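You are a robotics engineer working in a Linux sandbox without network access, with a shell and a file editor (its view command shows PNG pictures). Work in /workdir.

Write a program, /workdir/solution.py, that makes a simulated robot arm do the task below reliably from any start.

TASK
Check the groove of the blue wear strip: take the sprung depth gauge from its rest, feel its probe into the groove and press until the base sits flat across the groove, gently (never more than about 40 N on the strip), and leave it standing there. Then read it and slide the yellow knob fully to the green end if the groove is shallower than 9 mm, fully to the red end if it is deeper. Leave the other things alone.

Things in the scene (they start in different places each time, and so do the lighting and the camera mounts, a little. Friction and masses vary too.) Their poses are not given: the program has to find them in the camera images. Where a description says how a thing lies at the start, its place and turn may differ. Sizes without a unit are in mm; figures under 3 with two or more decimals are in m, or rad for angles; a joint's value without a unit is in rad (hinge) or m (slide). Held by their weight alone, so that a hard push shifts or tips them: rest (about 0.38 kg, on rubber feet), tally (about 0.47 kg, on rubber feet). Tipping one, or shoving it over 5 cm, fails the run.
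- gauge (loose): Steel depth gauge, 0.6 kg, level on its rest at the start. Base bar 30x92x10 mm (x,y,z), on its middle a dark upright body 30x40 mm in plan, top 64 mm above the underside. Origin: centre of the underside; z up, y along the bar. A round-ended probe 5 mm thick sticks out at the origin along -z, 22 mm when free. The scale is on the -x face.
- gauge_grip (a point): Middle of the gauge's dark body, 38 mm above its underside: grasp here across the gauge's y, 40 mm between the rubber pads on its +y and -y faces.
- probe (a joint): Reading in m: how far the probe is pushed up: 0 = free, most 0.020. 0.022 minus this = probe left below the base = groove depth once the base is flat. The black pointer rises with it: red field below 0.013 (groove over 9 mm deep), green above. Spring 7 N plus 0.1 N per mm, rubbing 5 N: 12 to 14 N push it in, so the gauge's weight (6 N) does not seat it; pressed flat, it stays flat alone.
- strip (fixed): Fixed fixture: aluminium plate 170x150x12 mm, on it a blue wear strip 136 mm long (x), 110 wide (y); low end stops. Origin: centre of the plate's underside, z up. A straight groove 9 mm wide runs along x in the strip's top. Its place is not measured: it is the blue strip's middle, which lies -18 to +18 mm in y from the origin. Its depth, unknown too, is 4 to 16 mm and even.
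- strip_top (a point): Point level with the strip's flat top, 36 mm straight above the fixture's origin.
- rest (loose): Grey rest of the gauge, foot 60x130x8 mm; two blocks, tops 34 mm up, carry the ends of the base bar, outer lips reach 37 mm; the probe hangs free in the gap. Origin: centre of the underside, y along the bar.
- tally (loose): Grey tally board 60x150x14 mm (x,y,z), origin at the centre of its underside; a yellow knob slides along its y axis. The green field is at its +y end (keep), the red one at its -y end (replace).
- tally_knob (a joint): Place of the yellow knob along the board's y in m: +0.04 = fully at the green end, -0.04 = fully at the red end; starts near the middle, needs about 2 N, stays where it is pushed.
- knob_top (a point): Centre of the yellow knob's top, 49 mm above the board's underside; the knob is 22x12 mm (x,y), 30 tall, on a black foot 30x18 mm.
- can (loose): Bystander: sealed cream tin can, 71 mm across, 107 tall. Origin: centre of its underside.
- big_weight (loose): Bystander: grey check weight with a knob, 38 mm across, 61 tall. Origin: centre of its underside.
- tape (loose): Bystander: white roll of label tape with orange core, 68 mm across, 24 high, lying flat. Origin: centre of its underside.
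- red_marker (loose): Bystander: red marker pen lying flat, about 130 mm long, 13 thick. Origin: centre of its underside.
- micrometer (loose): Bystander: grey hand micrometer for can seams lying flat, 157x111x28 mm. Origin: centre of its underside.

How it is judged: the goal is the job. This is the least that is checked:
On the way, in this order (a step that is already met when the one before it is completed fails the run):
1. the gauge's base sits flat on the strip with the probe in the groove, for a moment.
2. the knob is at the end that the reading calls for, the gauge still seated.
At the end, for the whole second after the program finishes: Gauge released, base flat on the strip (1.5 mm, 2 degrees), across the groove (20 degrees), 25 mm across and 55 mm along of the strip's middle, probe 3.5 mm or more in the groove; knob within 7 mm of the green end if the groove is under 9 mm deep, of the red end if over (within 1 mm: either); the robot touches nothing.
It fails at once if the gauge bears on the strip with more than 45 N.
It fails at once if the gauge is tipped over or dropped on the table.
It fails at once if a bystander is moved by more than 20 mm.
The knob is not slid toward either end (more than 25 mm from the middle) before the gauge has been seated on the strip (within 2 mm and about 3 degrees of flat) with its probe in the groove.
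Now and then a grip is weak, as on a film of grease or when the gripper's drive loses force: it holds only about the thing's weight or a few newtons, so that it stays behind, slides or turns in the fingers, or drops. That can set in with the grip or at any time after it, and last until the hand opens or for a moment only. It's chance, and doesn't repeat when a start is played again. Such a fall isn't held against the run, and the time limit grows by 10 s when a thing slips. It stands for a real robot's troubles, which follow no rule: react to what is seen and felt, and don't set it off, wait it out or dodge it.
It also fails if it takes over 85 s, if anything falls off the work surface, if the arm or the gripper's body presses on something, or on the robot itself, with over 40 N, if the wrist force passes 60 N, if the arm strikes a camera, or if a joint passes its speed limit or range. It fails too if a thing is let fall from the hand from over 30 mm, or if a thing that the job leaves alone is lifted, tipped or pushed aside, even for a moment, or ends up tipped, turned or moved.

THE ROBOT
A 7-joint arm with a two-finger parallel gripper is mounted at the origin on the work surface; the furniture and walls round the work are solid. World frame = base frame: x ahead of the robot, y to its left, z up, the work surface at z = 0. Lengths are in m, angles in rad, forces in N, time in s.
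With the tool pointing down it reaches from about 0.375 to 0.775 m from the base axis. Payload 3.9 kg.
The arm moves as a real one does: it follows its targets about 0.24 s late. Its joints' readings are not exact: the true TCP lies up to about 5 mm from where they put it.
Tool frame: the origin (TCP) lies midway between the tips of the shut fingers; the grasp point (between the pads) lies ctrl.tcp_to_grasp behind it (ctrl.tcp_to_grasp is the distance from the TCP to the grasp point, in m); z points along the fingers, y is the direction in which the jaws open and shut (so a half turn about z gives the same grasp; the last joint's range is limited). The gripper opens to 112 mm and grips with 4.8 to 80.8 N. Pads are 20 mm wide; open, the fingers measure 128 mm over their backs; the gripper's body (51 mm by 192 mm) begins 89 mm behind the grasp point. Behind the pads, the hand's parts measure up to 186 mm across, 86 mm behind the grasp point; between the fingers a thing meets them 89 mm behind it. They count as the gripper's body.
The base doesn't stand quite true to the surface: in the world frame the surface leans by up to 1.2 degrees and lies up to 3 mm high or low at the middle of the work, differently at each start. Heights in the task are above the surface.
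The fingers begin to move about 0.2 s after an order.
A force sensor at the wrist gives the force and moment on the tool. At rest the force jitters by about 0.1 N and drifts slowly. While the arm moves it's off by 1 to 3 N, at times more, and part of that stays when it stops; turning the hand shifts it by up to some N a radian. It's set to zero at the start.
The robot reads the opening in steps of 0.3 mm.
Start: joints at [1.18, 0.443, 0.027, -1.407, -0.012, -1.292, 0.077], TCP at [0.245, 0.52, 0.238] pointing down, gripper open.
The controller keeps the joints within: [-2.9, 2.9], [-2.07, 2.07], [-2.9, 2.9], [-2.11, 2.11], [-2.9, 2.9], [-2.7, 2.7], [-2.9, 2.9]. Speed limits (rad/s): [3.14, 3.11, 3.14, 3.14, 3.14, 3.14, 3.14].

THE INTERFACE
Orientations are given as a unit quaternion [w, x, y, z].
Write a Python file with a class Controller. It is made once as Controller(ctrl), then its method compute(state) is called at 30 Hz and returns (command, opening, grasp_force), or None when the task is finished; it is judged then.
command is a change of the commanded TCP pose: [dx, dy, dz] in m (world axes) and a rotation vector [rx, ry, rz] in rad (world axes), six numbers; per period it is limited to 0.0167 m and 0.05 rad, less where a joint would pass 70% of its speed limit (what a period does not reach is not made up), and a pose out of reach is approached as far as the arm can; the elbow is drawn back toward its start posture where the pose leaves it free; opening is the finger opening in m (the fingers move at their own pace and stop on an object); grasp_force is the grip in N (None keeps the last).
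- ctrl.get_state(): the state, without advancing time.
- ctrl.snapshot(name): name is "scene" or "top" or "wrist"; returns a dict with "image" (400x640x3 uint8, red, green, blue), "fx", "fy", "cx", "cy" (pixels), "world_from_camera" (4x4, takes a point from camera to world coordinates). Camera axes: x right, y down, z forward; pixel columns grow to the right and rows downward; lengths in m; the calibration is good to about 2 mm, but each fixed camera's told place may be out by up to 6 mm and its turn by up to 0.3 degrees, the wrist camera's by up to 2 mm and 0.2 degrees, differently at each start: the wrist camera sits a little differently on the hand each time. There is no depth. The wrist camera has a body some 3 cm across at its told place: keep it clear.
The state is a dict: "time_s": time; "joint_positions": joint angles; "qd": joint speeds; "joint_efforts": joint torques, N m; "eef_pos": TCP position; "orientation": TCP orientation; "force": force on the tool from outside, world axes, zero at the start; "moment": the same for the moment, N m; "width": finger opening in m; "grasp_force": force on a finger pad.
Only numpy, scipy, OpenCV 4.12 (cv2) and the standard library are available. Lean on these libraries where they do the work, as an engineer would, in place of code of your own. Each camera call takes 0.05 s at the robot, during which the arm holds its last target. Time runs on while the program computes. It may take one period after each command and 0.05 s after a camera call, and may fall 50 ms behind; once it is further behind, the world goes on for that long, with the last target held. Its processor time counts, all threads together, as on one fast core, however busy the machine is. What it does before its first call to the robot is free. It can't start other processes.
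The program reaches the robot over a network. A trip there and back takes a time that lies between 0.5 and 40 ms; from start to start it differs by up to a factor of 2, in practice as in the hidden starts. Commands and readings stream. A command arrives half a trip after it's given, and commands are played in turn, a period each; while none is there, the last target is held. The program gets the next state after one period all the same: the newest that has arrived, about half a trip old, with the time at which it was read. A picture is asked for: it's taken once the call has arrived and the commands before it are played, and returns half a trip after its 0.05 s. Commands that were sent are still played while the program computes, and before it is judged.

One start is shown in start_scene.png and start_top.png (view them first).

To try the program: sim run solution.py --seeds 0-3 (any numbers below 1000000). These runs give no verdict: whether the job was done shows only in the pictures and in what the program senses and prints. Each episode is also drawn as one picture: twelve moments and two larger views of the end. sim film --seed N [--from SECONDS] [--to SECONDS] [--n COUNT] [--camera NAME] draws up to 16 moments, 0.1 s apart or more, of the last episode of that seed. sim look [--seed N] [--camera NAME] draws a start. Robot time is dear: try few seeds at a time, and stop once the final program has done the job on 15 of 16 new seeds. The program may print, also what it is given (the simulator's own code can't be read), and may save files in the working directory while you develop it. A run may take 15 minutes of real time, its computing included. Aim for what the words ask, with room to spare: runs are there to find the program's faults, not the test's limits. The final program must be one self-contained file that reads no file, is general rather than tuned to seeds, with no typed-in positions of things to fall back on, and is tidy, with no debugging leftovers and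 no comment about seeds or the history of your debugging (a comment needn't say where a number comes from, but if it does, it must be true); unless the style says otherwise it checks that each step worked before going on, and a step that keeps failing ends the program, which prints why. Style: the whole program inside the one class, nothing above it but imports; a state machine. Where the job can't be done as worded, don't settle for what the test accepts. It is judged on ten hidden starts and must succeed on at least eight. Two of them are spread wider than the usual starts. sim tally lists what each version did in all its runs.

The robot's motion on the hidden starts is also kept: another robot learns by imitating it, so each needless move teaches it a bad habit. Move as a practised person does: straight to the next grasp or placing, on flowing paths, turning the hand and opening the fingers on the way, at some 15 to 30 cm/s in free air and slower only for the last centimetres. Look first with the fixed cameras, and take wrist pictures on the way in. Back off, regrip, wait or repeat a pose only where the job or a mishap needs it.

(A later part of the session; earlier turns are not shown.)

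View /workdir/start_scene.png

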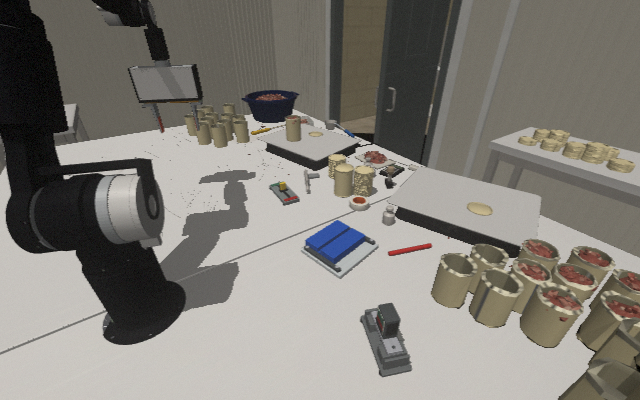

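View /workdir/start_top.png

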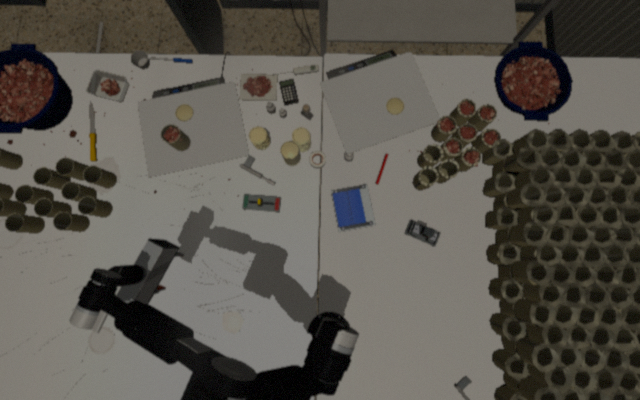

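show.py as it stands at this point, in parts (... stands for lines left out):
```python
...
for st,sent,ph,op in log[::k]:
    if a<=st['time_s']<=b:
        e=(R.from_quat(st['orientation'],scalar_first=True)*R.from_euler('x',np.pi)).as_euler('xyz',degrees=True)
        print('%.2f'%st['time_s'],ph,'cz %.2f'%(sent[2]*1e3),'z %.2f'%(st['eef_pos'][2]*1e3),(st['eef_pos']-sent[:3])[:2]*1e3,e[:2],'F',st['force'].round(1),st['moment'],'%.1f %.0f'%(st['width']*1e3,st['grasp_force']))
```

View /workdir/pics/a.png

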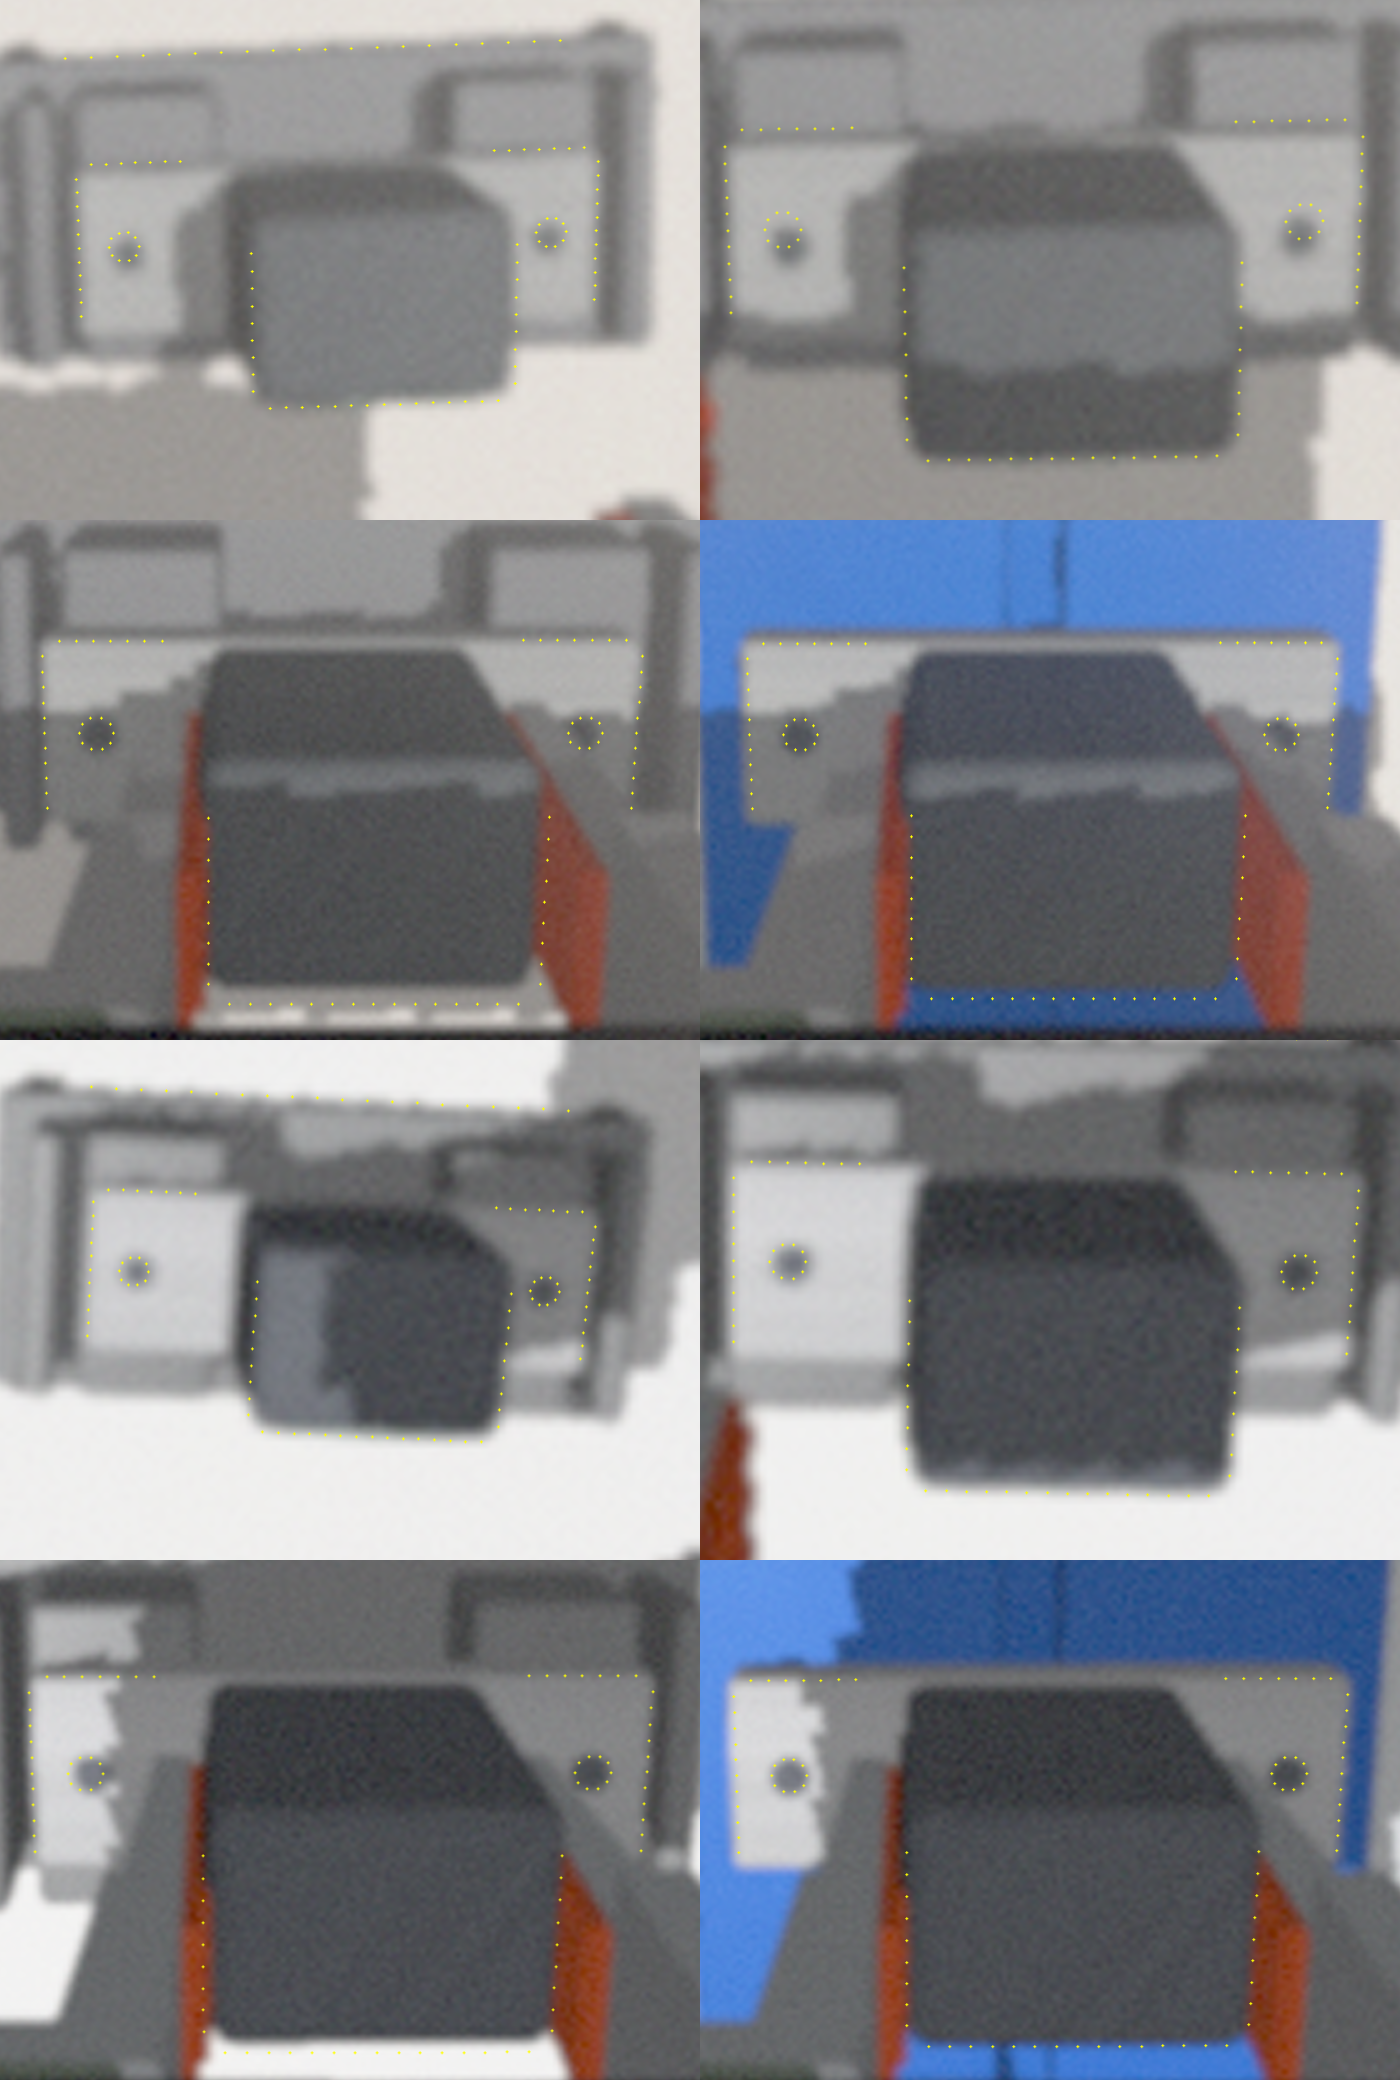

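```bash
cd /workdir; sed -i 's/WRIST_VIEW = (636, 275)/WRIST_VIEW = (636, 287)/' head.part; cat > cal.py <<'E'
from lib import *
o=v._outline;ring=np.linspace(0,2*np.pi,10,endpoint=False)
dk=(-.33,-.33,-.33);lt=(.33,.33,.33)
def groups(bx=13.5,tx=14,sy=19.7,sc=38,sr=2.6,by=46,fx=15,zt=63.3):
  return dict(base=o([(bx,-17),(bx,17)],10,dk),front=o([(tx,-17),(tx,17)],zt,lt),back=o([(-tx,17),(-tx,-17)],zt,(0,-.3,-.7)),
  sl=o([(12,sy),(-12,sy)],zt,(-.7,-.3,0)),sr=o([(-12,-sy),(12,-sy)],zt,(-.7,-.3,0)),
  c1=o(np.c_[sr*np.cos(ring),sc+sr*np.sin(ring)],10,dk,True),c2=o(np.c_[sr*np.cos(ring),-sc+sr*np.sin(ring)],10,dk,True),
  el=o([(15,by),(-15,by)],10,(1,0,0)),er=o([(-15,-by),(15,-by)],10,(1,0,0)),f1=o([(fx,22),(fx,46)],10,(1,0,0)),f2=o([(fx,-46),(fx,-22)],10,(1,0,0)))
G=groups();E=np.vstack(list(G.values()));print(list(G))
def res(s,f):
    r=[]
    for g in G.values():
        c,J=v._edge_profiles(s,np.vstack([g,g]),f,2)
        if c is None: r.append(np.nan);continue
        c=c.mean(0);p=c[1:-1].argmax()+1;b,t,a=c[p-1:p+2]
        r.append(((p+.5*(a-b)/max(2*t-a-b,1e-3))/2-2) if t>2 else np.nan)
    return np.array(r)
for f,hz,gz in (('33525',-.0311,.0338),('91238',-.0236,None)):
    log,shots,notes=load(f)
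    v.state=log[0][0];cfh=np.linalg.inv(shots[2][3]['world_from_camera'])@v._hand_frame()
    H=[x for x in notes if x[0]=='held']
    for n,ph,t,i,a in H:
        s=shots[i][3];h=s['world_from_camera']@cfh
        f0=h@v._frame((0,0,hz));f0=v._search(s,E,f0,{0:(.005,.0005),1:(.002,.0005)})[0]
        f1,q=v._fit(s,E,f0,(.005,.003,.0001,.001,.003,.005));f2,q2=v._fit(s,E,f1,(.005,.003,.005,.001,.003,.005))
        print(P(np.linalg.inv(h)@f1),round(q,2),res(s,f1),P(np.linalg.inv(h)@f2)[:3])
    for n,ph,t,i,a in notes:
        if n=='gauge':
            s=shots[i][3];f1,q=v._sight(s,E,a[0],.004);print('   G',P(f1),round(q,2),res(s,f1))
    print('grasp',[l[0]['eef_pos'][2]*1e3+hz*1e3 for l in log if l[2]=='close'][-1])
E
python3 cal.py
```

```text
['base', 'front', 'back', 'sl', 'sr', 'c1', 'c2', 'el', 'er', 'f1', 'f2']
[ -3.1   1.5 -31.1  -0.   -0.1   0. ] 0.74 [-0.04 -7.03 -0.31 -0.48 -0.56 -0.73 -0.63 -0.48 -1.44 -0.2  -0.07] [ -2.3   1.5 -29.1]
[ -3.    1.8 -31.1   0.   -0.   -0.1] 0.66 [  -0.07 -664.94   -0.13   -0.01   -0.87   -0.68    0.13   -0.8      nan   -0.18    0.12] [ -2.4   1.8 -29.7]
[ -2.9   1.5 -31.1  -0.   -0.   -0. ] 0.65 [-0.   -8.83 -0.2  -0.47 -0.41 -0.96  0.1   0.53   nan -0.14  0.04] [ -2.6   1.6 -30.3]
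[ -3.    1.7 -31.1   0.   -0.1  -0. ] 0.7 [  0.04 -22.75  -0.39  -0.08  -0.91  -0.6    0.21  -0.74    nan  -0.19  -0.25] [ -2.2   1.7 -29. ]
[ -3.    1.4 -31.1  -0.   -0.1   0. ] 0.69 [ 0.03 -5.17 -0.45 -0.53 -0.33 -1.08 -0.09 -1.06 -1.01 -0.33 -0.22] [ -2.1   1.7 -28.7]
   G [ 381.1 -209.7   35.7   -0.2   -0.    -3.5] 0.77 [   -1.04    -1.49     0.07 -1299.94     0.04    -0.12    -0.07    -0.08    -0.21     0.39     0.43]
   G [ 381.7 -208.8   36.2   -0.4    0.1   -3.6] 0.79 [ 0.   -1.57  0.32 -1.45 -0.55 -0.12 -0.11 -0.17 -0.23  0.5   0.31]
grasp 34.02915077775387
[  1.4  -0.3 -23.6  -0.   -0.1   0.1] 0.67 [-0.16 -0.52 -1.22 -1.04 -0.5  -0.44 -0.31 -2.04 -0.25  0.05 -0.25] [  2.4   0.5 -20.4]
[  1.2   0.  -23.6   0.   -0.1  -0.1] 0.67 [-0.43 -1.16 -0.7  -0.28 -1.03 -0.38 -0.32 -1.36   nan -0.4   0.35] [  2.2   0.3 -20.9]
[  1.4  -0.1 -23.6   0.   -0.    0. ] 0.62 [-0.16 -1.41 -1.15 -0.8  -1.02 -0.4  -0.34 -0.1    nan -0.33 -0.4 ] [  2.   -0.1 -21.6]
[  1.3   0.  -23.6   0.   -0.1   0.1] 0.59 [  -0.33   -2.1    -1.19   -0.34   -1.18   -0.41   -0.38   -0.96     nan   -0.46 -470.25] [  2.3   0.3 -20.7]
[  1.3  -0.3 -23.6  -0.   -0.   -0. ] 0.64 [-0.36 -1.04 -1.34 -1.06 -0.59 -0.31 -0.37 -1.76 -0.65 -0.35 -2.25] [  2.5   0.3 -20. ]
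   G [ 483.4 -307.9   31.5    0.1    0.3  -14.8] 0.88 [-0.22 -0.44 -0.07 -2.61 -0.2  -0.19  0.02 -0.06  0.11  0.33  0.1 ]
   G [ 483.6 -307.    29.8    0.1    0.6  -14.8] 0.91 [-0.18 -1.42  0.06 -0.15 -0.33 -0.15 -0.09 -0.3   0.01  0.19  0.16]
grasp 26.654501387071118
```

```bash
cd /workdir; python3 - <<'E'
s=open('vis.part').read()
a=s.index("    def _build_models");b=s.index("        self.tally_edges")
s=s[:a]+'''    def _build_models(self):
        dark, less_red, more_red = (-0.2, -0.3, -0.5), (-0.7, -0.3, 0), (1, 0, 0)
        ring = np.linspace(0, 2 * np.pi, 10, endpoint=False)
        screw = 2.8 * np.c_[np.cos(ring), np.sin(ring)]
        self.gauge_edges = np.vstack([
            self._outline([(13.5, -17), (13.5, 17)], 10, dark),
            self._outline([(-14.2, 17), (-14.2, -17)], 63.3, dark),
            self._outline([(12, 19.8), (-12, 19.8)], 63.3, less_red),
            self._outline([(-12, -19.8), (12, -19.8)], 63.3, less_red),
            self._outline([(15, 22), (15, 46), (-15, 46)], 10, more_red),
            self._outline([(-15, -46), (15, -46), (15, -22)], 10, more_red),
            self._outline(screw + (0, 38), 10, dark, closed=True),
            self._outline(screw - (0, 38), 10, dark, closed=True)])
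        self.rest_edges = np.vstack([self.gauge_edges, self._outline([(30, -50), (30, 50)], -26, dark)[::2]])
        self.strip_edges = self._box(67.5, 54.5, 0, (-0.6, 0, 0.6))
'''+s[b:]
s+='''
    def _find_cans(self, shot):
        """World xy of the cream-coloured patches: the only things tall enough to catch a carried gauge."""
        red, green, blue = cv2.split(self._plan_view(shot, 0.06))
        return np.vstack([np.empty((0, 2)), *self._blobs(np.minimum(red, green) - blue > 0.08, 1200, np.inf)])
'''
open('vis.part','w').write(s)

h=open('head.part').read()
motion=h[h.index("    # ------------------------------------------------------------------ motion"):]
head='''import itertools

import cv2
import numpy as np
from scipy.interpolate import BSpline
from scipy.spatial.transform import Rotation


class Controller:
    """Seats the depth gauge in the strip's groove, reads it and sets the tally knob.

    A state machine. Each state is a generator that yields once a period and returns the next state:

        locate > reach > grip > lift > carry > feel > seat > release > to_knob > push > leave

    Mishaps go through set_back, step_aside and regrip. The reading is how far the probe is pushed
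    up, taken as the hand's travel from the probe's touch to the base lying flat.

    Hand poses are [x, y, z, roll, pitch, yaw] of the TCP, all angles zero with the fingers pointing down.
    """

    PERIOD = 1 / 30
    LAG = 0.28                              # from a command to the reading that shows it, s
    REACH = (0.375, 0.775)
    FLIP = Rotation.from_euler("x", np.pi)
    SENSOR_HEIGHT = 0.183                   # of the force sensor above the TCP
    TRIES = 4

    STRIP_TOP = 0.036
    REST_TOP = 0.034
    GRIP_HEIGHT = 0.038
    PROBE = 0.022
    WEAR_LIMIT = 0.009
    KNOB_TOP = 0.049
    KNOB_END = 0.040
    KNOB_THICKNESS = 0.012

    GRIP_FORCE = 60.0
    GAUGE_OPENING = 0.070
    KNOB_OPENING = 0.030
    TOUCH_FORCE = 8.0                       # forces between gauge and strip, N
    PROBE_FORCE = 14.0
    SEAT_FORCE = 24.0

    AREA = ((0.25, 0.85), (-0.6, 0.6))      # x and y range of the plan view
    CELL = 0.004
    WRIST_VIEW = (636, 287)                 # the gripper's body hides the rows below
    UPRIGHT = (0.01, 0.01, 0.01, 0.005, 0.005, 0.1)         # expected spread of a pose: shift, turn
    IN_HAND = (0.003, 0.002, 0.003, 0.001, 0.01, 0.003)

    def __init__(self, ctrl):
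        cv2.setNumThreads(1)
        self._build_models()
        self.ctrl = ctrl
        self.state = ctrl.get_state()
        self.sent = self._hand_pose()
        self.target = self.sent.copy()
        self.speed = 0.0
        self.opening = self.state["width"]
        self.failures = {}
        self.on_rest = True
        self.aside = 0.0
        self.phase, self.steps = "locate", self._locate()

    def compute(self, state):
        self.state = state
        while self.phase:
            try:
                next(self.steps)
                return self._command(), self.opening, self.GRIP_FORCE
            except StopIteration as finished:
                self.phase = finished.value
                self.steps = self.phase and getattr(self, "_" + self.phase)()
        return None

    def _retry(self, reason, phase):
        """Go on with `phase` after a failed step, or end the program if that step keeps failing."""
        self.failures[reason] = self.failures.get(reason, 0) + 1
        if self.failures[reason] >= self.TRIES:
            print(f"Giving up: {reason}.")
            return None
        print(f"{self.state['time_s']:.1f} s: {reason}; trying again.")
        return phase

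    # ------------------------------------------------------------------ states

    def _locate(self):
        top, scene, wrist = (self.ctrl.snapshot(name) for name in ("top", "scene", "wrist"))
        self.camera_from_hand = np.linalg.inv(wrist["world_from_camera"]) @ self._hand_frame()
        self.strip, self.tally, self.cans = self._find_strip(top), self._find_tally(top), self._find_cans(top)
        found = [frame for frame in (self.strip, self.tally) if frame is not None]
        self.gauge = self._find_gauge(top, scene, found)
        self.knob = 0.0
        yield
        if len(found) < 2 or self.gauge is None:
            return self._retry("the fixed cameras do not show the strip, the tally and the gauge", "locate")
        return "reach"

    def _reach(self):
        self.opening = self.GAUGE_OPENING
        goal = self._grasp_pose()
        above = goal[:3] + (0, 0, 0.16)
        self._plan([self._round_base(self.target[:3], above), above, goal[:3] + (0, 0, 0.09)], goal, slow=0.06)
        if not (yield from self._approach(self._look_at_gauge, self._grasp_pose, (0.15, 0.09), 0.075)):
            return self._retry("the wrist camera does not find the gauge", "reach")
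        if not (yield from self._move_until(lambda: self._gap() < 0.004)):
            return self._retry("the hand does not get to the gauge", "reach")
        return "grip"

    def _grip(self):
        self.unladen = self.state["force"][2]
        self.opening = 0.0
        firm = yield from self._wait_until(lambda: self.state["grasp_force"] > 0.7 * self.GRIP_FORCE, 1.2)
        self.target[:3] = self.state["eef_pos"]
        self.held = np.linalg.inv(self._hand_frame()) @ self.gauge
        self.held = self._frame((self.held[0, 3], 0, self.held[2, 3]))
        if not (firm and self._holding() and self._look_at_held(self.ctrl.snapshot("wrist"))):
            return self._retry("the grip on the gauge is not firm", "regrip")
        return "lift" if self.on_rest else "step_aside"

    def _lift(self):
        start, goal = self.target[:3].copy(), self._hover_pose()
        line = np.linspace(start[:2], goal[:2], 30)
        blocked = np.any(np.linalg.norm(line[:, None] - self.cans, axis=2) < 0.06)
        up = np.array([0, 0, 0.075 if blocked else 0.0])
        self._plan([start + up + (0, 0, 0.035), start + up + (0, 0, 0.08), goal[:3] + up + (0, 0, 0.055),
                    goal[:3] + up / 2 + (0, 0, 0.025)], goal, slow=0.05, end=0.025)
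        gripped = self.held[2, 3]
        yield from self._move_until(lambda: self.state["eef_pos"][2] > start[2] + 0.008, self.marks[-1] - 0.06)
        weight = self.unladen - self.state["force"][2]
        seen = self._look_at_held(self.ctrl.snapshot("wrist"))
        self.note("weight", weight)
        if weight < 2.0 or not seen or self.held[2, 3] < gripped - 0.004:
            return self._retry("the gauge does not come up with the hand", "set_back")
        return "carry"

    def _carry(self):
        sighted = yield from self._approach(self._look_at_strip, self._hover_pose, (0.12, 0.045), 0.02,
                                            lambda: not self._holding())
        if not self._holding():
            return "dropped"
        if not sighted:
            print("Giving up: the wrist camera does not find the strip and the gauge above it.")
            return None
        self.on_rest = False
        yield from self._move_until(lambda: self.travelled > self.marks[-1] - 1e-4)
        return "feel"

    def _feel(self):
        """Lower the probe along the groove's middle until it stands on something."""
        flat = self._seat_pose()
        across = self.strip[:3, 1]
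        wrenches, previous = [], None
        deadline = self.state["time_s"] + 8
        self.goal = flat.copy()
        self.touch = None
        while self.state["time_s"] < deadline and self._holding():
            z = self.state["eef_pos"][2]
            if z > flat[2] + self.PROBE + 0.001 or not wrenches:
                wrenches.append(np.r_[self.state["force"], self.state["moment"]])
                self.tare = np.median(wrenches[-6:], axis=0)
            force = self._contact()[0]
            if force[2] > self.TOUCH_FORCE or z < flat[2] + 0.001:
                self.touch = np.interp(self.TOUCH_FORCE, [previous[0], force[2]], [previous[1], z]) if previous else z
                break
            previous = force[2], z
            error = (self.goal[:3] - self.state["eef_pos"]) @ across
            self.goal[:3] += across * self._give(force @ across)
            self.target[:2] += 0.3 * (self.goal[:2] + np.clip(0.7 * error, -0.001, 0.001) * across[:2] - self.target[:2])
            self.target[3:] += 0.3 * (self.goal[3:] - self.target[3:])
            lined_up = abs(error) < 0.0012 or self.target[2] > flat[2] + self.PROBE + 0.002
            if lined_up or z < flat[2] + self.PROBE:
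                self.target[2] = max(self.target[2] - 0.025 * self.PERIOD, min(flat[2] + 0.002, z - 0.003))
            yield
        if not self._holding():
            return "dropped"
        if self.touch is None:
            return self._retry("the probe touches nothing", "step_aside")
        self.note("touch", (self.touch - flat[2]) * 1000, force, error * 1000)
        if self.touch > flat[2] + self.PROBE - 0.001:
            return self._missed_groove()
        return "seat"

    def _seat(self):
        """Push the probe in, then roll the base onto the strip until both its ends bear."""
        flat = self._seat_pose()[2]
        across = self.strip[:3, 1]
        deadline = self.state["time_s"] + 15
        sink, roll_rate, bearing = 0.0, 0.0, 0
        pressing = False
        while bearing < 3:
            force, tipping = self._contact()
            z = self.state["eef_pos"][2]
            if self.state["time_s"] > deadline or z < flat - 0.045 or not self._holding():
                print("Giving up: the gauge's base does not come to bear on the strip.")
                return None
            base_load = force[2] - self.PROBE_FORCE
            if not pressing and base_load > 2.5:
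                pressing = True
                self.target[2] += sink * self.LAG
            pressing = pressing and base_load > -4
            if pressing:
                one_sided = abs(tipping) > 0.022 * max(base_load, 5)
                if roll_rate and not (one_sided and tipping * roll_rate > 0):
                    self._roll(-roll_rate * self.LAG)
                roll_rate = np.radians(1.5) * np.sign(tipping) if one_sided else 0.0
                self._roll(roll_rate * self.PERIOD)
                sink = 0.00014 * (self.SEAT_FORCE - force[2]) - 0.7 * (z - self.target[2] - 0.0005)
                bearing = bearing + 1 if base_load > 6 and not one_sided else 0
            else:
                sink = 0.025 if self.target[2] > flat + 0.002 else 0.004
            self.target[2] -= sink * self.PERIOD
            self.target[:3] += across * self._give(force @ across)
            self.extra = (force[2], tipping)
            yield
        self.reading = self.touch - self.state["eef_pos"][2]
        self.target[2] = self.state["eef_pos"][2]
        self.note("seated", self.reading * 1000, (self.target[2] - flat) * 1000, np.degrees(self.target[3]))
        before = self.held[2, 3]
        shot = self.ctrl.snapshot("wrist")
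        seen = self._look_at_held(shot)
        self.gauge = self._hand_frame() @ self.held
        if not seen or abs(self.held[2, 3] - before) > 0.0015 or abs(self.target[2] - flat) > 0.004:
            return self._retry("the gauge slid in the fingers, which spoils the reading", "regrip")
        if self.reading > 0.019:
            return self._missed_groove()
        depth = self.PROBE - self.reading
        self.verdict = 1 if depth < self.WEAR_LIMIT else -1
        print(f"Reading {1000 * self.reading:.1f} mm: the groove is {1000 * depth:.1f} mm deep.")
        return "release"

    def _release(self):
        self.opening = self.GAUGE_OPENING
        if not (yield from self._wait_until(lambda: self.state["width"] > 0.044, 1.5)):
            return self._retry("the fingers do not open", "release")
        start, goal = self.target[:3].copy(), self._knob_pose()
        self.speed = 0.0
        self._plan([start + (0, 0, 0.05), start + (0, 0, 0.10), (*goal[:2], start[2] + 0.09), goal[:3] + (0, 0, 0.04)],
                   goal, slow=0.08)
        yield from self._move_until(lambda: self.state["eef_pos"][2] > start[2] + 0.015)
        frame, agreement = self._fit(self.ctrl.snapshot("wrist"), self.gauge_edges, self.gauge, self.UPRIGHT)
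        self.note("left", np.linalg.inv(self.strip) @ frame, agreement)
        if agreement < 0.35 or np.linalg.norm(frame[:3, 3] - self.gauge[:3, 3]) > 0.006:
            return self._retry("the gauge did not stay seated", "regrip")
        yield from self._move_until(lambda: self.state["eef_pos"][2] > start[2] + 0.05)
        return "to_knob"

    def _to_knob(self):
        self.opening = self.KNOB_OPENING
        if not (yield from self._approach(self._look_at_tally, self._knob_pose, (0.12, 0.065), 0.05)):
            return self._retry("the wrist camera does not find the knob", "over_knob")
        if not (yield from self._move_until(lambda: self._gap() < 0.010)):
            return self._retry("the hand does not get to the knob", "over_knob")
        return "push"

    def _push(self):
        """Slide the knob with the inside of one finger until it is at its stop."""
        direction = self.verdict * self.tally[:3, 1]
        play = (self.KNOB_OPENING - self.KNOB_THICKNESS) / 2
        stop = self._knob_pose(self.verdict * (self.KNOB_END + play))
        goal = stop + np.r_[0.002 * direction, 0, 0, 0]
        tare = self.state["force"]
        self._plan([], goal, slow=0.03, cruise=0.08)
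        yield from self._move_until(lambda: (self.state["eef_pos"] - stop[:3]) @ direction > -0.0005
                                    or (tare - self.state["force"]) @ direction > 6)
        self.note("pushed", (self.state["eef_pos"] - stop[:3]) @ direction * 1000, (tare - self.state["force"]) @ direction)
        self.knob = self.verdict * self.KNOB_END
        self.target[:3] = self.state["eef_pos"] - 0.002 * direction
        return "leave"

    def _leave(self):
        self.speed = 0.0
        self._plan([], self.target + (0, 0, 0.06, 0, 0, 0))
        yield from self._move_until(lambda: self._gap() < 0.01)
        if not self._look_at_tally(self.ctrl.snapshot("wrist")) or self.verdict * self.knob < self.KNOB_END - 0.003:
            return self._retry("the knob is not at its end", "over_knob")
        print(f"Done: the knob is at the {'green' if self.verdict > 0 else 'red'} end.")
        return None

    # ------------------------------------------------------------------ states after a mishap

    def _set_back(self):
        """Lower a gauge that is sliding out of the fingers until its rest carries it."""
        self.target[:2], self.target[2] = self._grasp_pose()[:2], self.state["eef_pos"][2]
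        while self.unladen - self.state["force"][2] > 1.5 and self.target[2] > self._grasp_pose()[2] - 0.005:
            self.target[2] -= 0.02 * self.PERIOD
            yield
        self.target[2] = self.state["eef_pos"][2]
        return "regrip"

    def _regrip(self):
        """Let go of the standing gauge, look at it and take it afresh."""
        self.opening = self.GAUGE_OPENING
        yield from self._wait_until(lambda: self.state["width"] > self.GAUGE_OPENING - 0.005, 1.5)
        if not self._look_at_gauge(self.ctrl.snapshot("wrist")):
            return "dropped"
        goal = self._grasp_pose()
        self.speed = 0.0
        self._plan([(*goal[:2], self.target[2])], goal, slow=0.06)
        yield from self._move_until(lambda: self._gap() < 0.002)
        return "grip"

    def _missed_groove(self):
        """Choose the next place to try, on alternate sides and further out each time."""
        self.aside = -self.aside if self.aside > 0 else 0.0035 - self.aside
        return self._retry("the probe missed the groove", "step_aside")

    def _step_aside(self):
        """Raise the probe just clear of the strip, over the place to try next."""
        goal = self._hover_pose()
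        self.speed = 0.0
        self.target[2] = self.state["eef_pos"][2]
        self._plan([(*self.target[:2], goal[2])], goal, cruise=0.1)
        yield from self._move_until(lambda: self._gap() < 0.002, guard=False)
        self._look_at_strip(self.ctrl.snapshot("wrist"))
        return "feel"

    def _over_knob(self):
        goal = self._knob_pose()
        self.speed = 0.0
        self._plan([(*self.target[:2], goal[2] + 0.07), goal[:3] + (0, 0, 0.07)], goal, slow=0.08)
        yield
        return "to_knob"

    def _dropped(self):
        self.target = self._hand_pose()
        for _ in range(30):
            yield
        for n in ("wrist", "top", "scene"):
            self.ctrl.snapshot(n)
        print("dropped")

    # ------------------------------------------------------------------ goals and senses

    def _grasp_pose(self):
        point = self._at(self.gauge, (0, 0, self.GRIP_HEIGHT - self.ctrl.tcp_to_grasp))
        return np.r_[point, 0, 0, self._yaw(self.gauge)]

    def _seat_pose(self):
        """The hand's pose with the gauge, as it is held, flat across the middle of the groove."""
        seat = self._frame(self._at(self.strip, (0, self.aside, 0)), self._yaw(self.strip))
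        hand = seat @ np.linalg.inv(self.held)
        return np.r_[hand[:3, 3], Rotation.from_matrix(hand[:3, :3]).as_euler("xyz")]

    def _hover_pose(self):
        return self._seat_pose() + (0, 0, self.PROBE + 0.006, 0, 0, 0)

    def _knob_pose(self, place=None):
        """The hand astride the knob's track. The gauge's place in the hand showed where the jaws' middle is."""
        yaw = (self._yaw(self.tally) + np.pi / 2) % np.pi - np.pi / 2
        point = self._at(self.tally, (0, self.knob if place is None else place, self.KNOB_TOP - 0.019))
        return np.r_[self._at(self._frame(point, yaw), (0, -self.held[1, 3], 0)), 0, 0, yaw]

    def _holding(self):
        return 0.036 < self.state["width"] < 0.044

    def _contact(self):
        """Force of the strip on the gauge, and its moment about the groove's line through the base's middle."""
        force, moment = self.state["force"] - self.tare[:3], self.state["moment"] - self.tare[3:]
        lever = (0, 0, self.held[2, 3] - self.SENSOR_HEIGHT)
        return force, (moment - np.cross(lever, force)) @ self.strip[:3, 0]

    def _give(self, side_force):
        """Sideways step that yields to the groove's wall."""
        return 0.0006 * (side_force - np.clip(side_force, -3, 3)) * self.PERIOD

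    def _roll(self, angle):
        """Roll the target about the end of the base bar that touches the strip."""
        self.target[3] += angle
        self.target[:3] += angle * self.held[2, 3] * self.strip[:3, 1]

    def _look_at_gauge(self, shot, doubt=0.006):
        edges = self.rest_edges if self.on_rest else self.gauge_edges
        frame, agreement = self._sight(shot, edges, self.gauge, doubt)
        self.note("gauge", frame, agreement)
        if agreement > 0.5:
            self.gauge = frame
        return agreement > 0.5

    def _look_at_held(self, shot):
        """Update where the gauge is in the hand, searching further if it has slid or turned."""
        hand = shot["world_from_camera"] @ self.camera_from_hand
        near = {0: (0.003, 0.001), 1: (0.003, 0.001), 2: (0.003, 0.0015)}
        far = {0: (0.012, 0.002), 2: (0.03, 0.002), 4: (0.3, 0.04)}
        for spans in ([near], [far, near]):
            frame = hand @ self.held
            for span in spans:
                frame = self._search(shot, self.gauge_edges, frame, span)[0]
            frame, agreement = self._fit(shot, self.gauge_edges, frame, self.IN_HAND)
            self.note("held", np.linalg.inv(hand) @ frame, agreement)
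            if agreement > 0.5:
                self.held = np.linalg.inv(hand) @ frame
                return True
        return False

    def _look_at_strip(self, shot, doubt=0.006):
        frame, agreement = self._sight(shot, self.strip_edges, self.strip, doubt)
        self.note("strip", frame, agreement)
        if agreement > 0.35:
            self.strip = frame
        return self._look_at_held(shot) and agreement > 0.35

    def _look_at_tally(self, shot, doubt=0.006):
        board, agreement = self._sight(shot, self.tally_edges, self.tally, doubt)
        knob = board @ self._frame((0, 0, self.KNOB_TOP))
        knob = self._search(shot, self.knob_edges, knob, {1: (0.043, 0.001)})[0]
        knob, knob_agreement = self._fit(shot, self.knob_edges, knob, (0.001, 0.003, 0.0005, 0.001, 0.001, 0.001))
        self.note("tally", board, agreement, (np.linalg.inv(board) @ knob)[:3, 3] * 1000, knob_agreement)
        if min(agreement, knob_agreement) < 0.4:
            return False
        self.tally, self.knob = board, (np.linalg.inv(board) @ knob)[1, 3]
        return True

'''
motion=motion.replace('''    def _gap(self, pose):
        return np.linalg.norm(pose[:3] - self.state["eef_pos"])
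''','''    def _gap(self):
        return np.linalg.norm(self.goal[:3] - self.state["eef_pos"])
''').replace('''        """Measured [x, y, z, roll, pitch, yaw] of the hand: the tool frame turned over so that z points up."""\n''','')
motion+='''    def _wait_until(self, done, seconds):
        deadline = self.state["time_s"] + seconds
        while not done() and self.state["time_s"] < deadline:
            yield
        return done()

    def _move_until(self, done, short_by=0.0, guard=True):
        """Follow the path until `done`. Fails if the hand bumps into something or the path runs out."""
        idle = 0.0
        while not done():
            if guard and np.linalg.norm(self.state["force"]) > 25:
                self.target, self.speed = self._hand_pose(), 0.0
                return False
            self._advance(short_by)
            idle += self.PERIOD if self.speed < 1e-3 else 0
            if idle > 1.0:
                return False
            yield
        return True

    def _approach(self, look, aim, gaps, short_by, abort=lambda: False):
        """Follow the path, correcting its goal from wrist pictures taken at the given distances from it.

        The last `short_by` of the path is not entered before a picture has shown the goal.
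        """
        sighted = False
        for gap in (*gaps, short_by + 0.002):
            yield from self._move_until(lambda: self._gap() < gap or abort(), 0.0 if sighted else short_by)
            if abort():
                return False
            if look(self.ctrl.snapshot("wrist"), 0.004 if sighted else 0.02):
                sighted, self.goal = True, aim()
            yield self._advance(0.0 if sighted else short_by)
            if sighted and gap <= gaps[-1]:
                break
        return sighted

'''
open('head.part','w').write(head+motion)
s=open('hook.part').read()
s=s.replace("s.phase, s.opening))","s.phase, s.opening, getattr(s,'extra',(0,0))))").replace("np.round(x, 4)","np.round(x, 2)").replace("        s.fn = None","        s.fn = None; s.cpu=0").replace("p = s.phase\n","p = s.phase; t0=time.process_time()\n").replace("if p != s.phase: print('%.2f' % st['time_s'], '->', s.phase)","if p != s.phase: print('%.2f' % st['time_s'], '->', s.phase)")
open('hook.part','w').write(s)
s=open('show.py').read()
s=s.replace("ph,op in","ph,op,ex in").replace("st['moment'],","np.array(ex),'cr %.2f'%np.degrees(sent[3]),")
open('show.py','w').write(s)
E
cat head.part vis.part hook.part > dev.py; sim run dev.py --seeds 1-4
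```

```text
seed 1: ran (31.27 s)
  peaks (forces smoothed over 0.04 s; joint_speed as a share of its limit): {'wrist_N': 23.5, 'joint_speed': 0.24}
  printed:
    0.26 -> reach
    3.16 reach gauge [ 382.  -209.5   37.1   -0.1   -0.2   -3.6] 0.71
    3.60 reach gauge [ 383.1 -208.6   38.3   -0.3   -0.4   -4. ] 0.64
    4.28 -> grip
    4.82 grip held [ -1.3   1.6 -29.2  -0.    0.8   0. ] 0.94
    4.82 -> lift
    5.30 lift held [ -1.2   1.6 -29.2  -0.    0.9  -0. ] 0.9
    5.30 lift weight 6.4
    5.30 -> carry
    6.51 carry strip [502.   58.4  35.9  -0.1   0.2  -6.5] 0.74
    6.51 carry held [ -1.3   1.8 -29.   -0.    1.1  -0.1] 0.83
    7.03 carry strip [503.4  58.1  35.   -0.1   0.3  -6.7] 0.71
    7.03 carry held [ -1.5   1.5 -30.1  -0.    0.8  -0.1] 0.84
    7.38 -> feel
    8.18 feel touch 15.55 [-1.22  0.25 12.22] -0.21
    8.18 -> seat
    11.07 seat seated 17.31 -1.76 0.46
    11.07 seat held [ -2.8   1.8 -27.6  -0.    1.4  -0.1] 0.92
    11.1 s: the gauge slid in the fingers, which spoils the reading; trying again.
    11.07 -> regrip
    11.65 regrip gauge [504.2  58.4  39.1  -0.2   0.3  -6.3] 0.58
    12.07 -> grip
    12.60 grip held [ -0.9   1.6 -29.8  -0.   -0.3  -0. ] 0.93
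    12.60 -> step_aside
    13.45 step_aside strip [503.7  58.2  37.5  -0.1   0.7  -6.4] 0.77
    13.45 step_aside held [ -1.3   1.6 -31.4  -0.   -0.7  -0. ] 0.77
    13.45 -> feel
    14.32 feel touch 13.89 [-0.19  0.71 13.11] -0.94
    14.32 -> seat
    16.59 seat seated 15.75 -1.86 -0.0
    16.59 seat held [ -1.3   1.5 -30.6  -0.   -0.5  -0.1] 0.87
    Reading 15.7 mm: the groove is 6.3 mm deep.
    16.59 -> release
    17.41 release left [ 3.5  0.6 -1.7  0.2 -0.7  0.2] 0.68
    17.62 -> to_knob
    18.96 to_knob tally [471.8 360.6   4.6   0.    0.   24.3] 0.95 [ 0.11  8.76 48.98] 1.0
    19.30 to_knob tally [472.3 361.2   5.    0.    0.1  24.2] 0.77 [ 0.29  9.59 48.98] 0.9
    19.75 -> push
    20.72 push pushed -0.33 0.72
    20.72 -> leave
    21.38 leave tally [479.2 354.    8.8   0.    0.1  24.2] 0.25 [-1.02 -9.99 49.12] 0.75
    21.4 s: the knob is not at its end; trying again.
    21.38 -> over_knob
    21.50 to_knob tally [478.9 354.    7.6   0.    0.1  24.3] 0.24 [ -0.8  -11.03  49.1 ] 0.7
    21.50 -> to_knob
    21.61 to_knob tally [462.6 388.3   5.2   0.1   0.1  24. ] 0.77 [ 0.08 12.75 48.99] 0.7
    22.62 -> push
    23.56 push pushed 0.06 0.22
    23.56 -> leave
    24.26 leave tally [468.3 382.1   8.3   0.1   0.1  23.9] 0.24 [ -0.97 -14.95  49.11] 0.75
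    24.3 s: the knob is not at its end; trying again.
    24.26 -> over_knob
    24.38 to_knob tally [454.1 411.6   5.6   0.1   0.2  23.9] 0.78 [ 0.39 16.74 48.97] 0.7
    24.38 -> to_knob
    24.48 to_knob tally [454.3 411.7   5.7   0.1   0.2  23.9] 0.76 [ 0.25 16.69 48.98] 0.6
    25.50 -> push
    26.43 push pushed -0.35 1.4
    26.43 -> leave
    27.10 leave tally [458.9 403.7   7.6   0.1   0.2  23.7] 0.26 [ -0.98 -15.85  49.12] 0.7
    27.1 s: the knob is not at its end; trying again.
    27.10 -> over_knob
    27.22 to_knob tally [445.3 432.6   5.9   0.1   0.3  23.4] 0.79 [ 0.2  18.75 48.98] 0.7
    27.22 -> to_knob
    27.32 to_knob tally [445.6 432.7   6.    0.1   0.3  23.7] 0.77 [ 0.05 18.89 49.  ] 0.65
    28.31 -> push
    29.21 push pushed -0.36 0.72
    29.21 -> leave
    29.88 leave tally [450.3 424.7   8.6   0.1   0.3  23.7] 0.27 [ -0.97 -17.18  49.12] 0.7
    Giving up: the knob is not at its end.
    29.88 -> None
    /workdir/d/r_33525.pkl
seed 2: ran (29.61 s)
  peaks (forces smoothed over 0.04 s; joint_speed as a share of its limit): {'wrist_N': 19.29, 'joint_speed': 0.41}
  printed:
    0.24 -> reach
    3.54 reach gauge [ 482.7 -308.2   29.     0.1    0.2  -14.7] 0.92
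    4.02 reach gauge [ 483.3 -307.2   28.3    0.1    0.4  -15. ] 0.98
    4.66 -> grip
    5.19 grip held [  1.9   0.4 -23.    0.    0.1   0. ] 0.94
    5.19 -> lift
    5.61 lift held [  1.8   0.6 -23.3   0.    0.1   0.1] 0.87
    5.61 lift weight 6.6
    5.61 -> carry
    6.89 carry strip [556.2 -10.   36.2  -0.3   0.2 -11.2] 0.83
    6.89 carry held [  1.7   0.5 -23.4   0.    0.1   0. ] 0.8
    7.47 carry strip [557.4 -10.4  34.9  -0.2   0.3 -11.3] 0.66
    7.47 carry held [  1.2  -0.1 -25.3   0.   -0.4   0. ] 0.84
    7.78 -> feel
    9.08 feel touch 11.49 [-2.01  1.33 12.  ] -0.22
    9.08 -> seat
    11.62 seat seated 13.66 -2.16 -0.02
    11.62 seat held [  2.    0.4 -23.    0.   -0.2   0. ] 0.85
    11.6 s: the gauge slid in the fingers, which spoils the reading; trying again.
    11.62 -> regrip
    12.19 regrip gauge [560.8 -10.4  35.7  -0.2   0.1 -10.3] 0.63
    12.87 -> grip
    13.40 grip held [ -0.7   0.2 -27.5  -0.    0.4  -0. ] 0.83
    13.40 -> step_aside
    14.18 step_aside strip [557.5 -10.4  36.2  -0.2   0.6 -11.1] 0.73
    14.18 step_aside held [ -1.4   0.1 -28.6  -0.    0.5  -0.1] 0.77
    14.18 -> feel
    15.17 feel touch 11.26 [-1.54  0.36 12.17] -0.36
    15.17 -> seat
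    17.97 seat seated 13.61 -2.34 0.21
    17.97 seat held [ -0.8   0.1 -27.1  -0.    0.7  -0.1] 0.82
    Reading 13.6 mm: the groove is 8.4 mm deep.
    17.97 -> release
    18.77 release left [ 2.5  0.5  0.2  0.3 -0.4  1.4] 0.84
    18.98 -> to_knob
    20.08 to_knob tally [400.2 187.8   4.3   0.    0.  -37.4] 0.67 [-0.38 -1.54 49.04] 0.8
    20.49 to_knob tally [399.8 188.8   3.4   0.1   0.1 -39. ] 0.73 [ 0.09 -1.66 48.99] 0.6
    20.91 -> push
    22.01 push pushed -0.46 1.57
    22.01 -> leave
    22.71 leave tally [395.9 181.5   7.    0.1   0.1 -39.2] 0.24 [ -1.06 -17.38  49.13] 0.85
    22.7 s: the knob is not at its end; trying again.
    22.71 -> over_knob
    22.82 to_knob tally [414.4 205.    5.1   0.1   0.1 -39.2] 0.77 [-0.12 19.74 49.  ] 0.6
    22.82 -> to_knob
    22.93 to_knob tally [414.4 205.1   5.1   0.2   0.2 -39.2] 0.75 [-0.05 19.64 49.01] 0.65
    23.98 -> push
    24.84 push pushed 0.12 0.01
    24.84 -> leave
    25.54 leave tally [419.8 212.5   5.6   0.2   0.3 -39.4] 0.74 [-0.24 32.66 49.03] 0.55
    25.5 s: the knob is not at its end; trying again.
    25.54 -> over_knob
    25.65 to_knob tally [419.8 212.5   5.6   0.3   0.3 -39.4] 0.75 [-0.29 32.83 49.04] 0.6
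    25.65 -> to_knob
    25.77 to_knob tally [419.7 212.6   5.5   0.3   0.4 -39.8] 0.79 [-0.24 32.7  49.03] 0.6
    26.82 -> push
    27.52 push pushed -0.03 1.22
    27.52 -> leave
    28.22 leave tally [421.4 214.1   6.    0.3   0.4 -39.8] 0.74 [-0.36 39.62 49.03] 0.65
    Done: the knob is at the green end.
    28.22 -> None
    /workdir/d/r_91238.pkl
seed 3: ran (18.89 s)
  peaks (forces smoothed over 0.04 s; joint_speed as a share of its limit): {'wrist_N': 22.07, 'joint_speed': 0.45}
  printed:
    0.26 -> reach
    3.23 reach gauge [ 482.5 -200.3   33.3   -0.1    0.    15.7] 0.81
    3.67 reach gauge [ 483.  -200.3   31.3   -0.2    0.    15.9] 0.9
    4.35 -> grip
    4.88 grip held [  1.7   0.6 -24.9  -0.   -0.5   0. ] 0.83
    4.88 -> lift
    5.33 lift held [  1.7   0.5 -25.6  -0.   -1.    0. ] 0.88
    5.33 lift weight 7.13
    5.33 -> carry
    6.28 carry strip [514.4  18.9  35.6  -0.2   0.1   9.8] 0.88
    6.28 carry held [  1.6   0.7 -25.8  -0.   -1.1   0. ] 0.76
    6.87 carry strip [516.1  19.3  32.8  -0.2   0.1   9.4] 0.65
    6.87 carry held [  1.5   0.4 -26.3   0.   -1.2   0. ] 0.71
    7.14 -> feel
    8.38 feel touch 13.07 [-0.99 -0.02  9.98] -0.24
    8.38 -> seat
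    9.64 seat seated 12.12 0.96 -0.0
    9.64 seat held [  2.1   0.5 -24.9  -0.   -1.1  -0. ] 0.74
    Reading 12.1 mm: the groove is 9.9 mm deep.
    9.64 -> release
    10.46 release left [ 2.5  0.   3.   0.1  0.1 -1. ] 0.64
    10.68 -> to_knob
    11.61 to_knob tally [505.4 217.    2.6   0.    0.  -18.5] 0.79 [-0.23 -2.54 49.03] 0.85
    11.96 to_knob tally [506.  217.4   2.9   0.    0.  -18.6] 0.75 [-0.5  -1.47 49.06] 0.7
    12.40 -> push
    13.53 push pushed -0.3 0.94
    13.53 -> leave
    14.23 leave tally [503.9 207.7   3.7   0.    0.  -18.6] 0.24 [ -0.38 -31.03  49.05] 0.85
    14.2 s: the knob is not at its end; trying again.
    14.23 -> over_knob
    14.35 to_knob tally [513.4 236.6   3.6   0.    0.  -18.3] 0.26 [ 0.  1. 49.] 0.0
    14.35 -> to_knob
    14.47 to_knob tally [513.2 236.5   2.9   0.    0.  -18.4] 0.3 [-0.  1. 49.] 0.0
    15.47 to_knob tally [513.3 235.8   2.9   0.    0.  -18.6] 0.3 [ 0.  3. 49.] 0.0
    15.6 s: the wrist camera does not find the knob; trying again.
    15.58 -> over_knob
    15.62 to_knob tally [513.2 235.6   2.8   0.    0.  -18.5] 0.3 [ 0.    4.16 49.  ] 0.0
    15.62 -> to_knob
    15.73 to_knob tally [513.4 235.8   3.3   0.    0.  -18.6] 0.29 [-0.   18.83 49.  ] 0.0
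    15.85 to_knob tally [513.3 235.7   2.9   0.    0.  -18.7] 0.3 [  0.01 -43.2   49.  ] 0.0
    16.0 s: the wrist camera does not find the knob; trying again.
    15.96 -> over_knob
    15.99 to_knob tally [513.3 235.8   2.9   0.    0.  -18.7] 0.3 [ -0.   -43.86  49.  ] 0.0
    15.99 -> to_knob
    16.10 to_knob tally [513.4 235.9   3.9   0.    0.  -18.5] 0.3 [  0. -23.  49.] 0.0
    16.22 to_knob tally [513.1 235.9   2.3   0.    0.  -18.6] 0.27 [  0.  -30.2  49. ] 0.0
    16.3 s: the wrist camera does not find the knob; trying again.
    16.33 -> over_knob
    16.37 to_knob tally [513.2 236.    2.6   0.    0.  -18.5] 0.27 [-0. 18. 49.] 0.0
    16.37 -> to_knob
    16.48 to_knob tally [513.1 235.9   2.6   0.    0.  -18.5] 0.26 [-0.  2. 49.] 0.0
    17.45 to_knob tally [513.5 235.7   3.6   0.    0.  -18.6] 0.3 [-0.   18.92 49.  ] 0.0
    Giving up: the wrist camera does not find the knob.
    17.57 -> None
    /workdir/d/r_83050.pkl
seed 4: ran (25.0 s)
  peaks (forces smoothed over 0.04 s; joint_speed as a share of its limit): {'wrist_N': 49.74, 'joint_speed': 0.23}
  printed:
    0.24 -> reach
    3.41 reach gauge [ 413.4 -282.8   33.8   -0.1    0.3  -22.1] 0.81
    3.89 reach gauge [ 414.4 -282.2   36.2   -0.2    0.5  -22.4] 0.86
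    4.53 -> grip
    5.07 grip held [  2.2   0.2 -23.1  -0.    0.3   0. ] 0.92
    5.07 -> lift
    5.47 lift held [  2.2   0.1 -23.2  -0.    0.4   0.1] 0.94
    5.47 lift weight 7.05
    5.47 -> carry
    6.86 carry strip [557.8  13.5  37.   -0.2   0.3 -11.3] 0.83
    6.86 carry held [  2.1   0.4 -23.5  -0.    0.3   0. ] 0.8
    7.37 carry strip [559.2  13.2  35.1  -0.2   0.3 -11.6] 0.67
    7.37 carry held [  2.    0.2 -23.7  -0.    0.3   0. ] 0.84
    7.71 -> feel
    8.64 feel touch 17.18 [-1.66  1.78 12.29] -0.15
    8.64 -> seat
    /workdir/d/r_28861.pkl
    Giving up: the gauge's base does not come to bear on the strip.
    23.68 -> None
seed 1 drawn, picture: /workdir/pics/film_20_1.png
seed 2 drawn, picture: /workdir/pics/film_20_2.png
seed 3 drawn, picture: /workdir/pics/film_20_3.png
seed 4 drawn, picture: /workdir/pics/film_20_4.png
4 run
```

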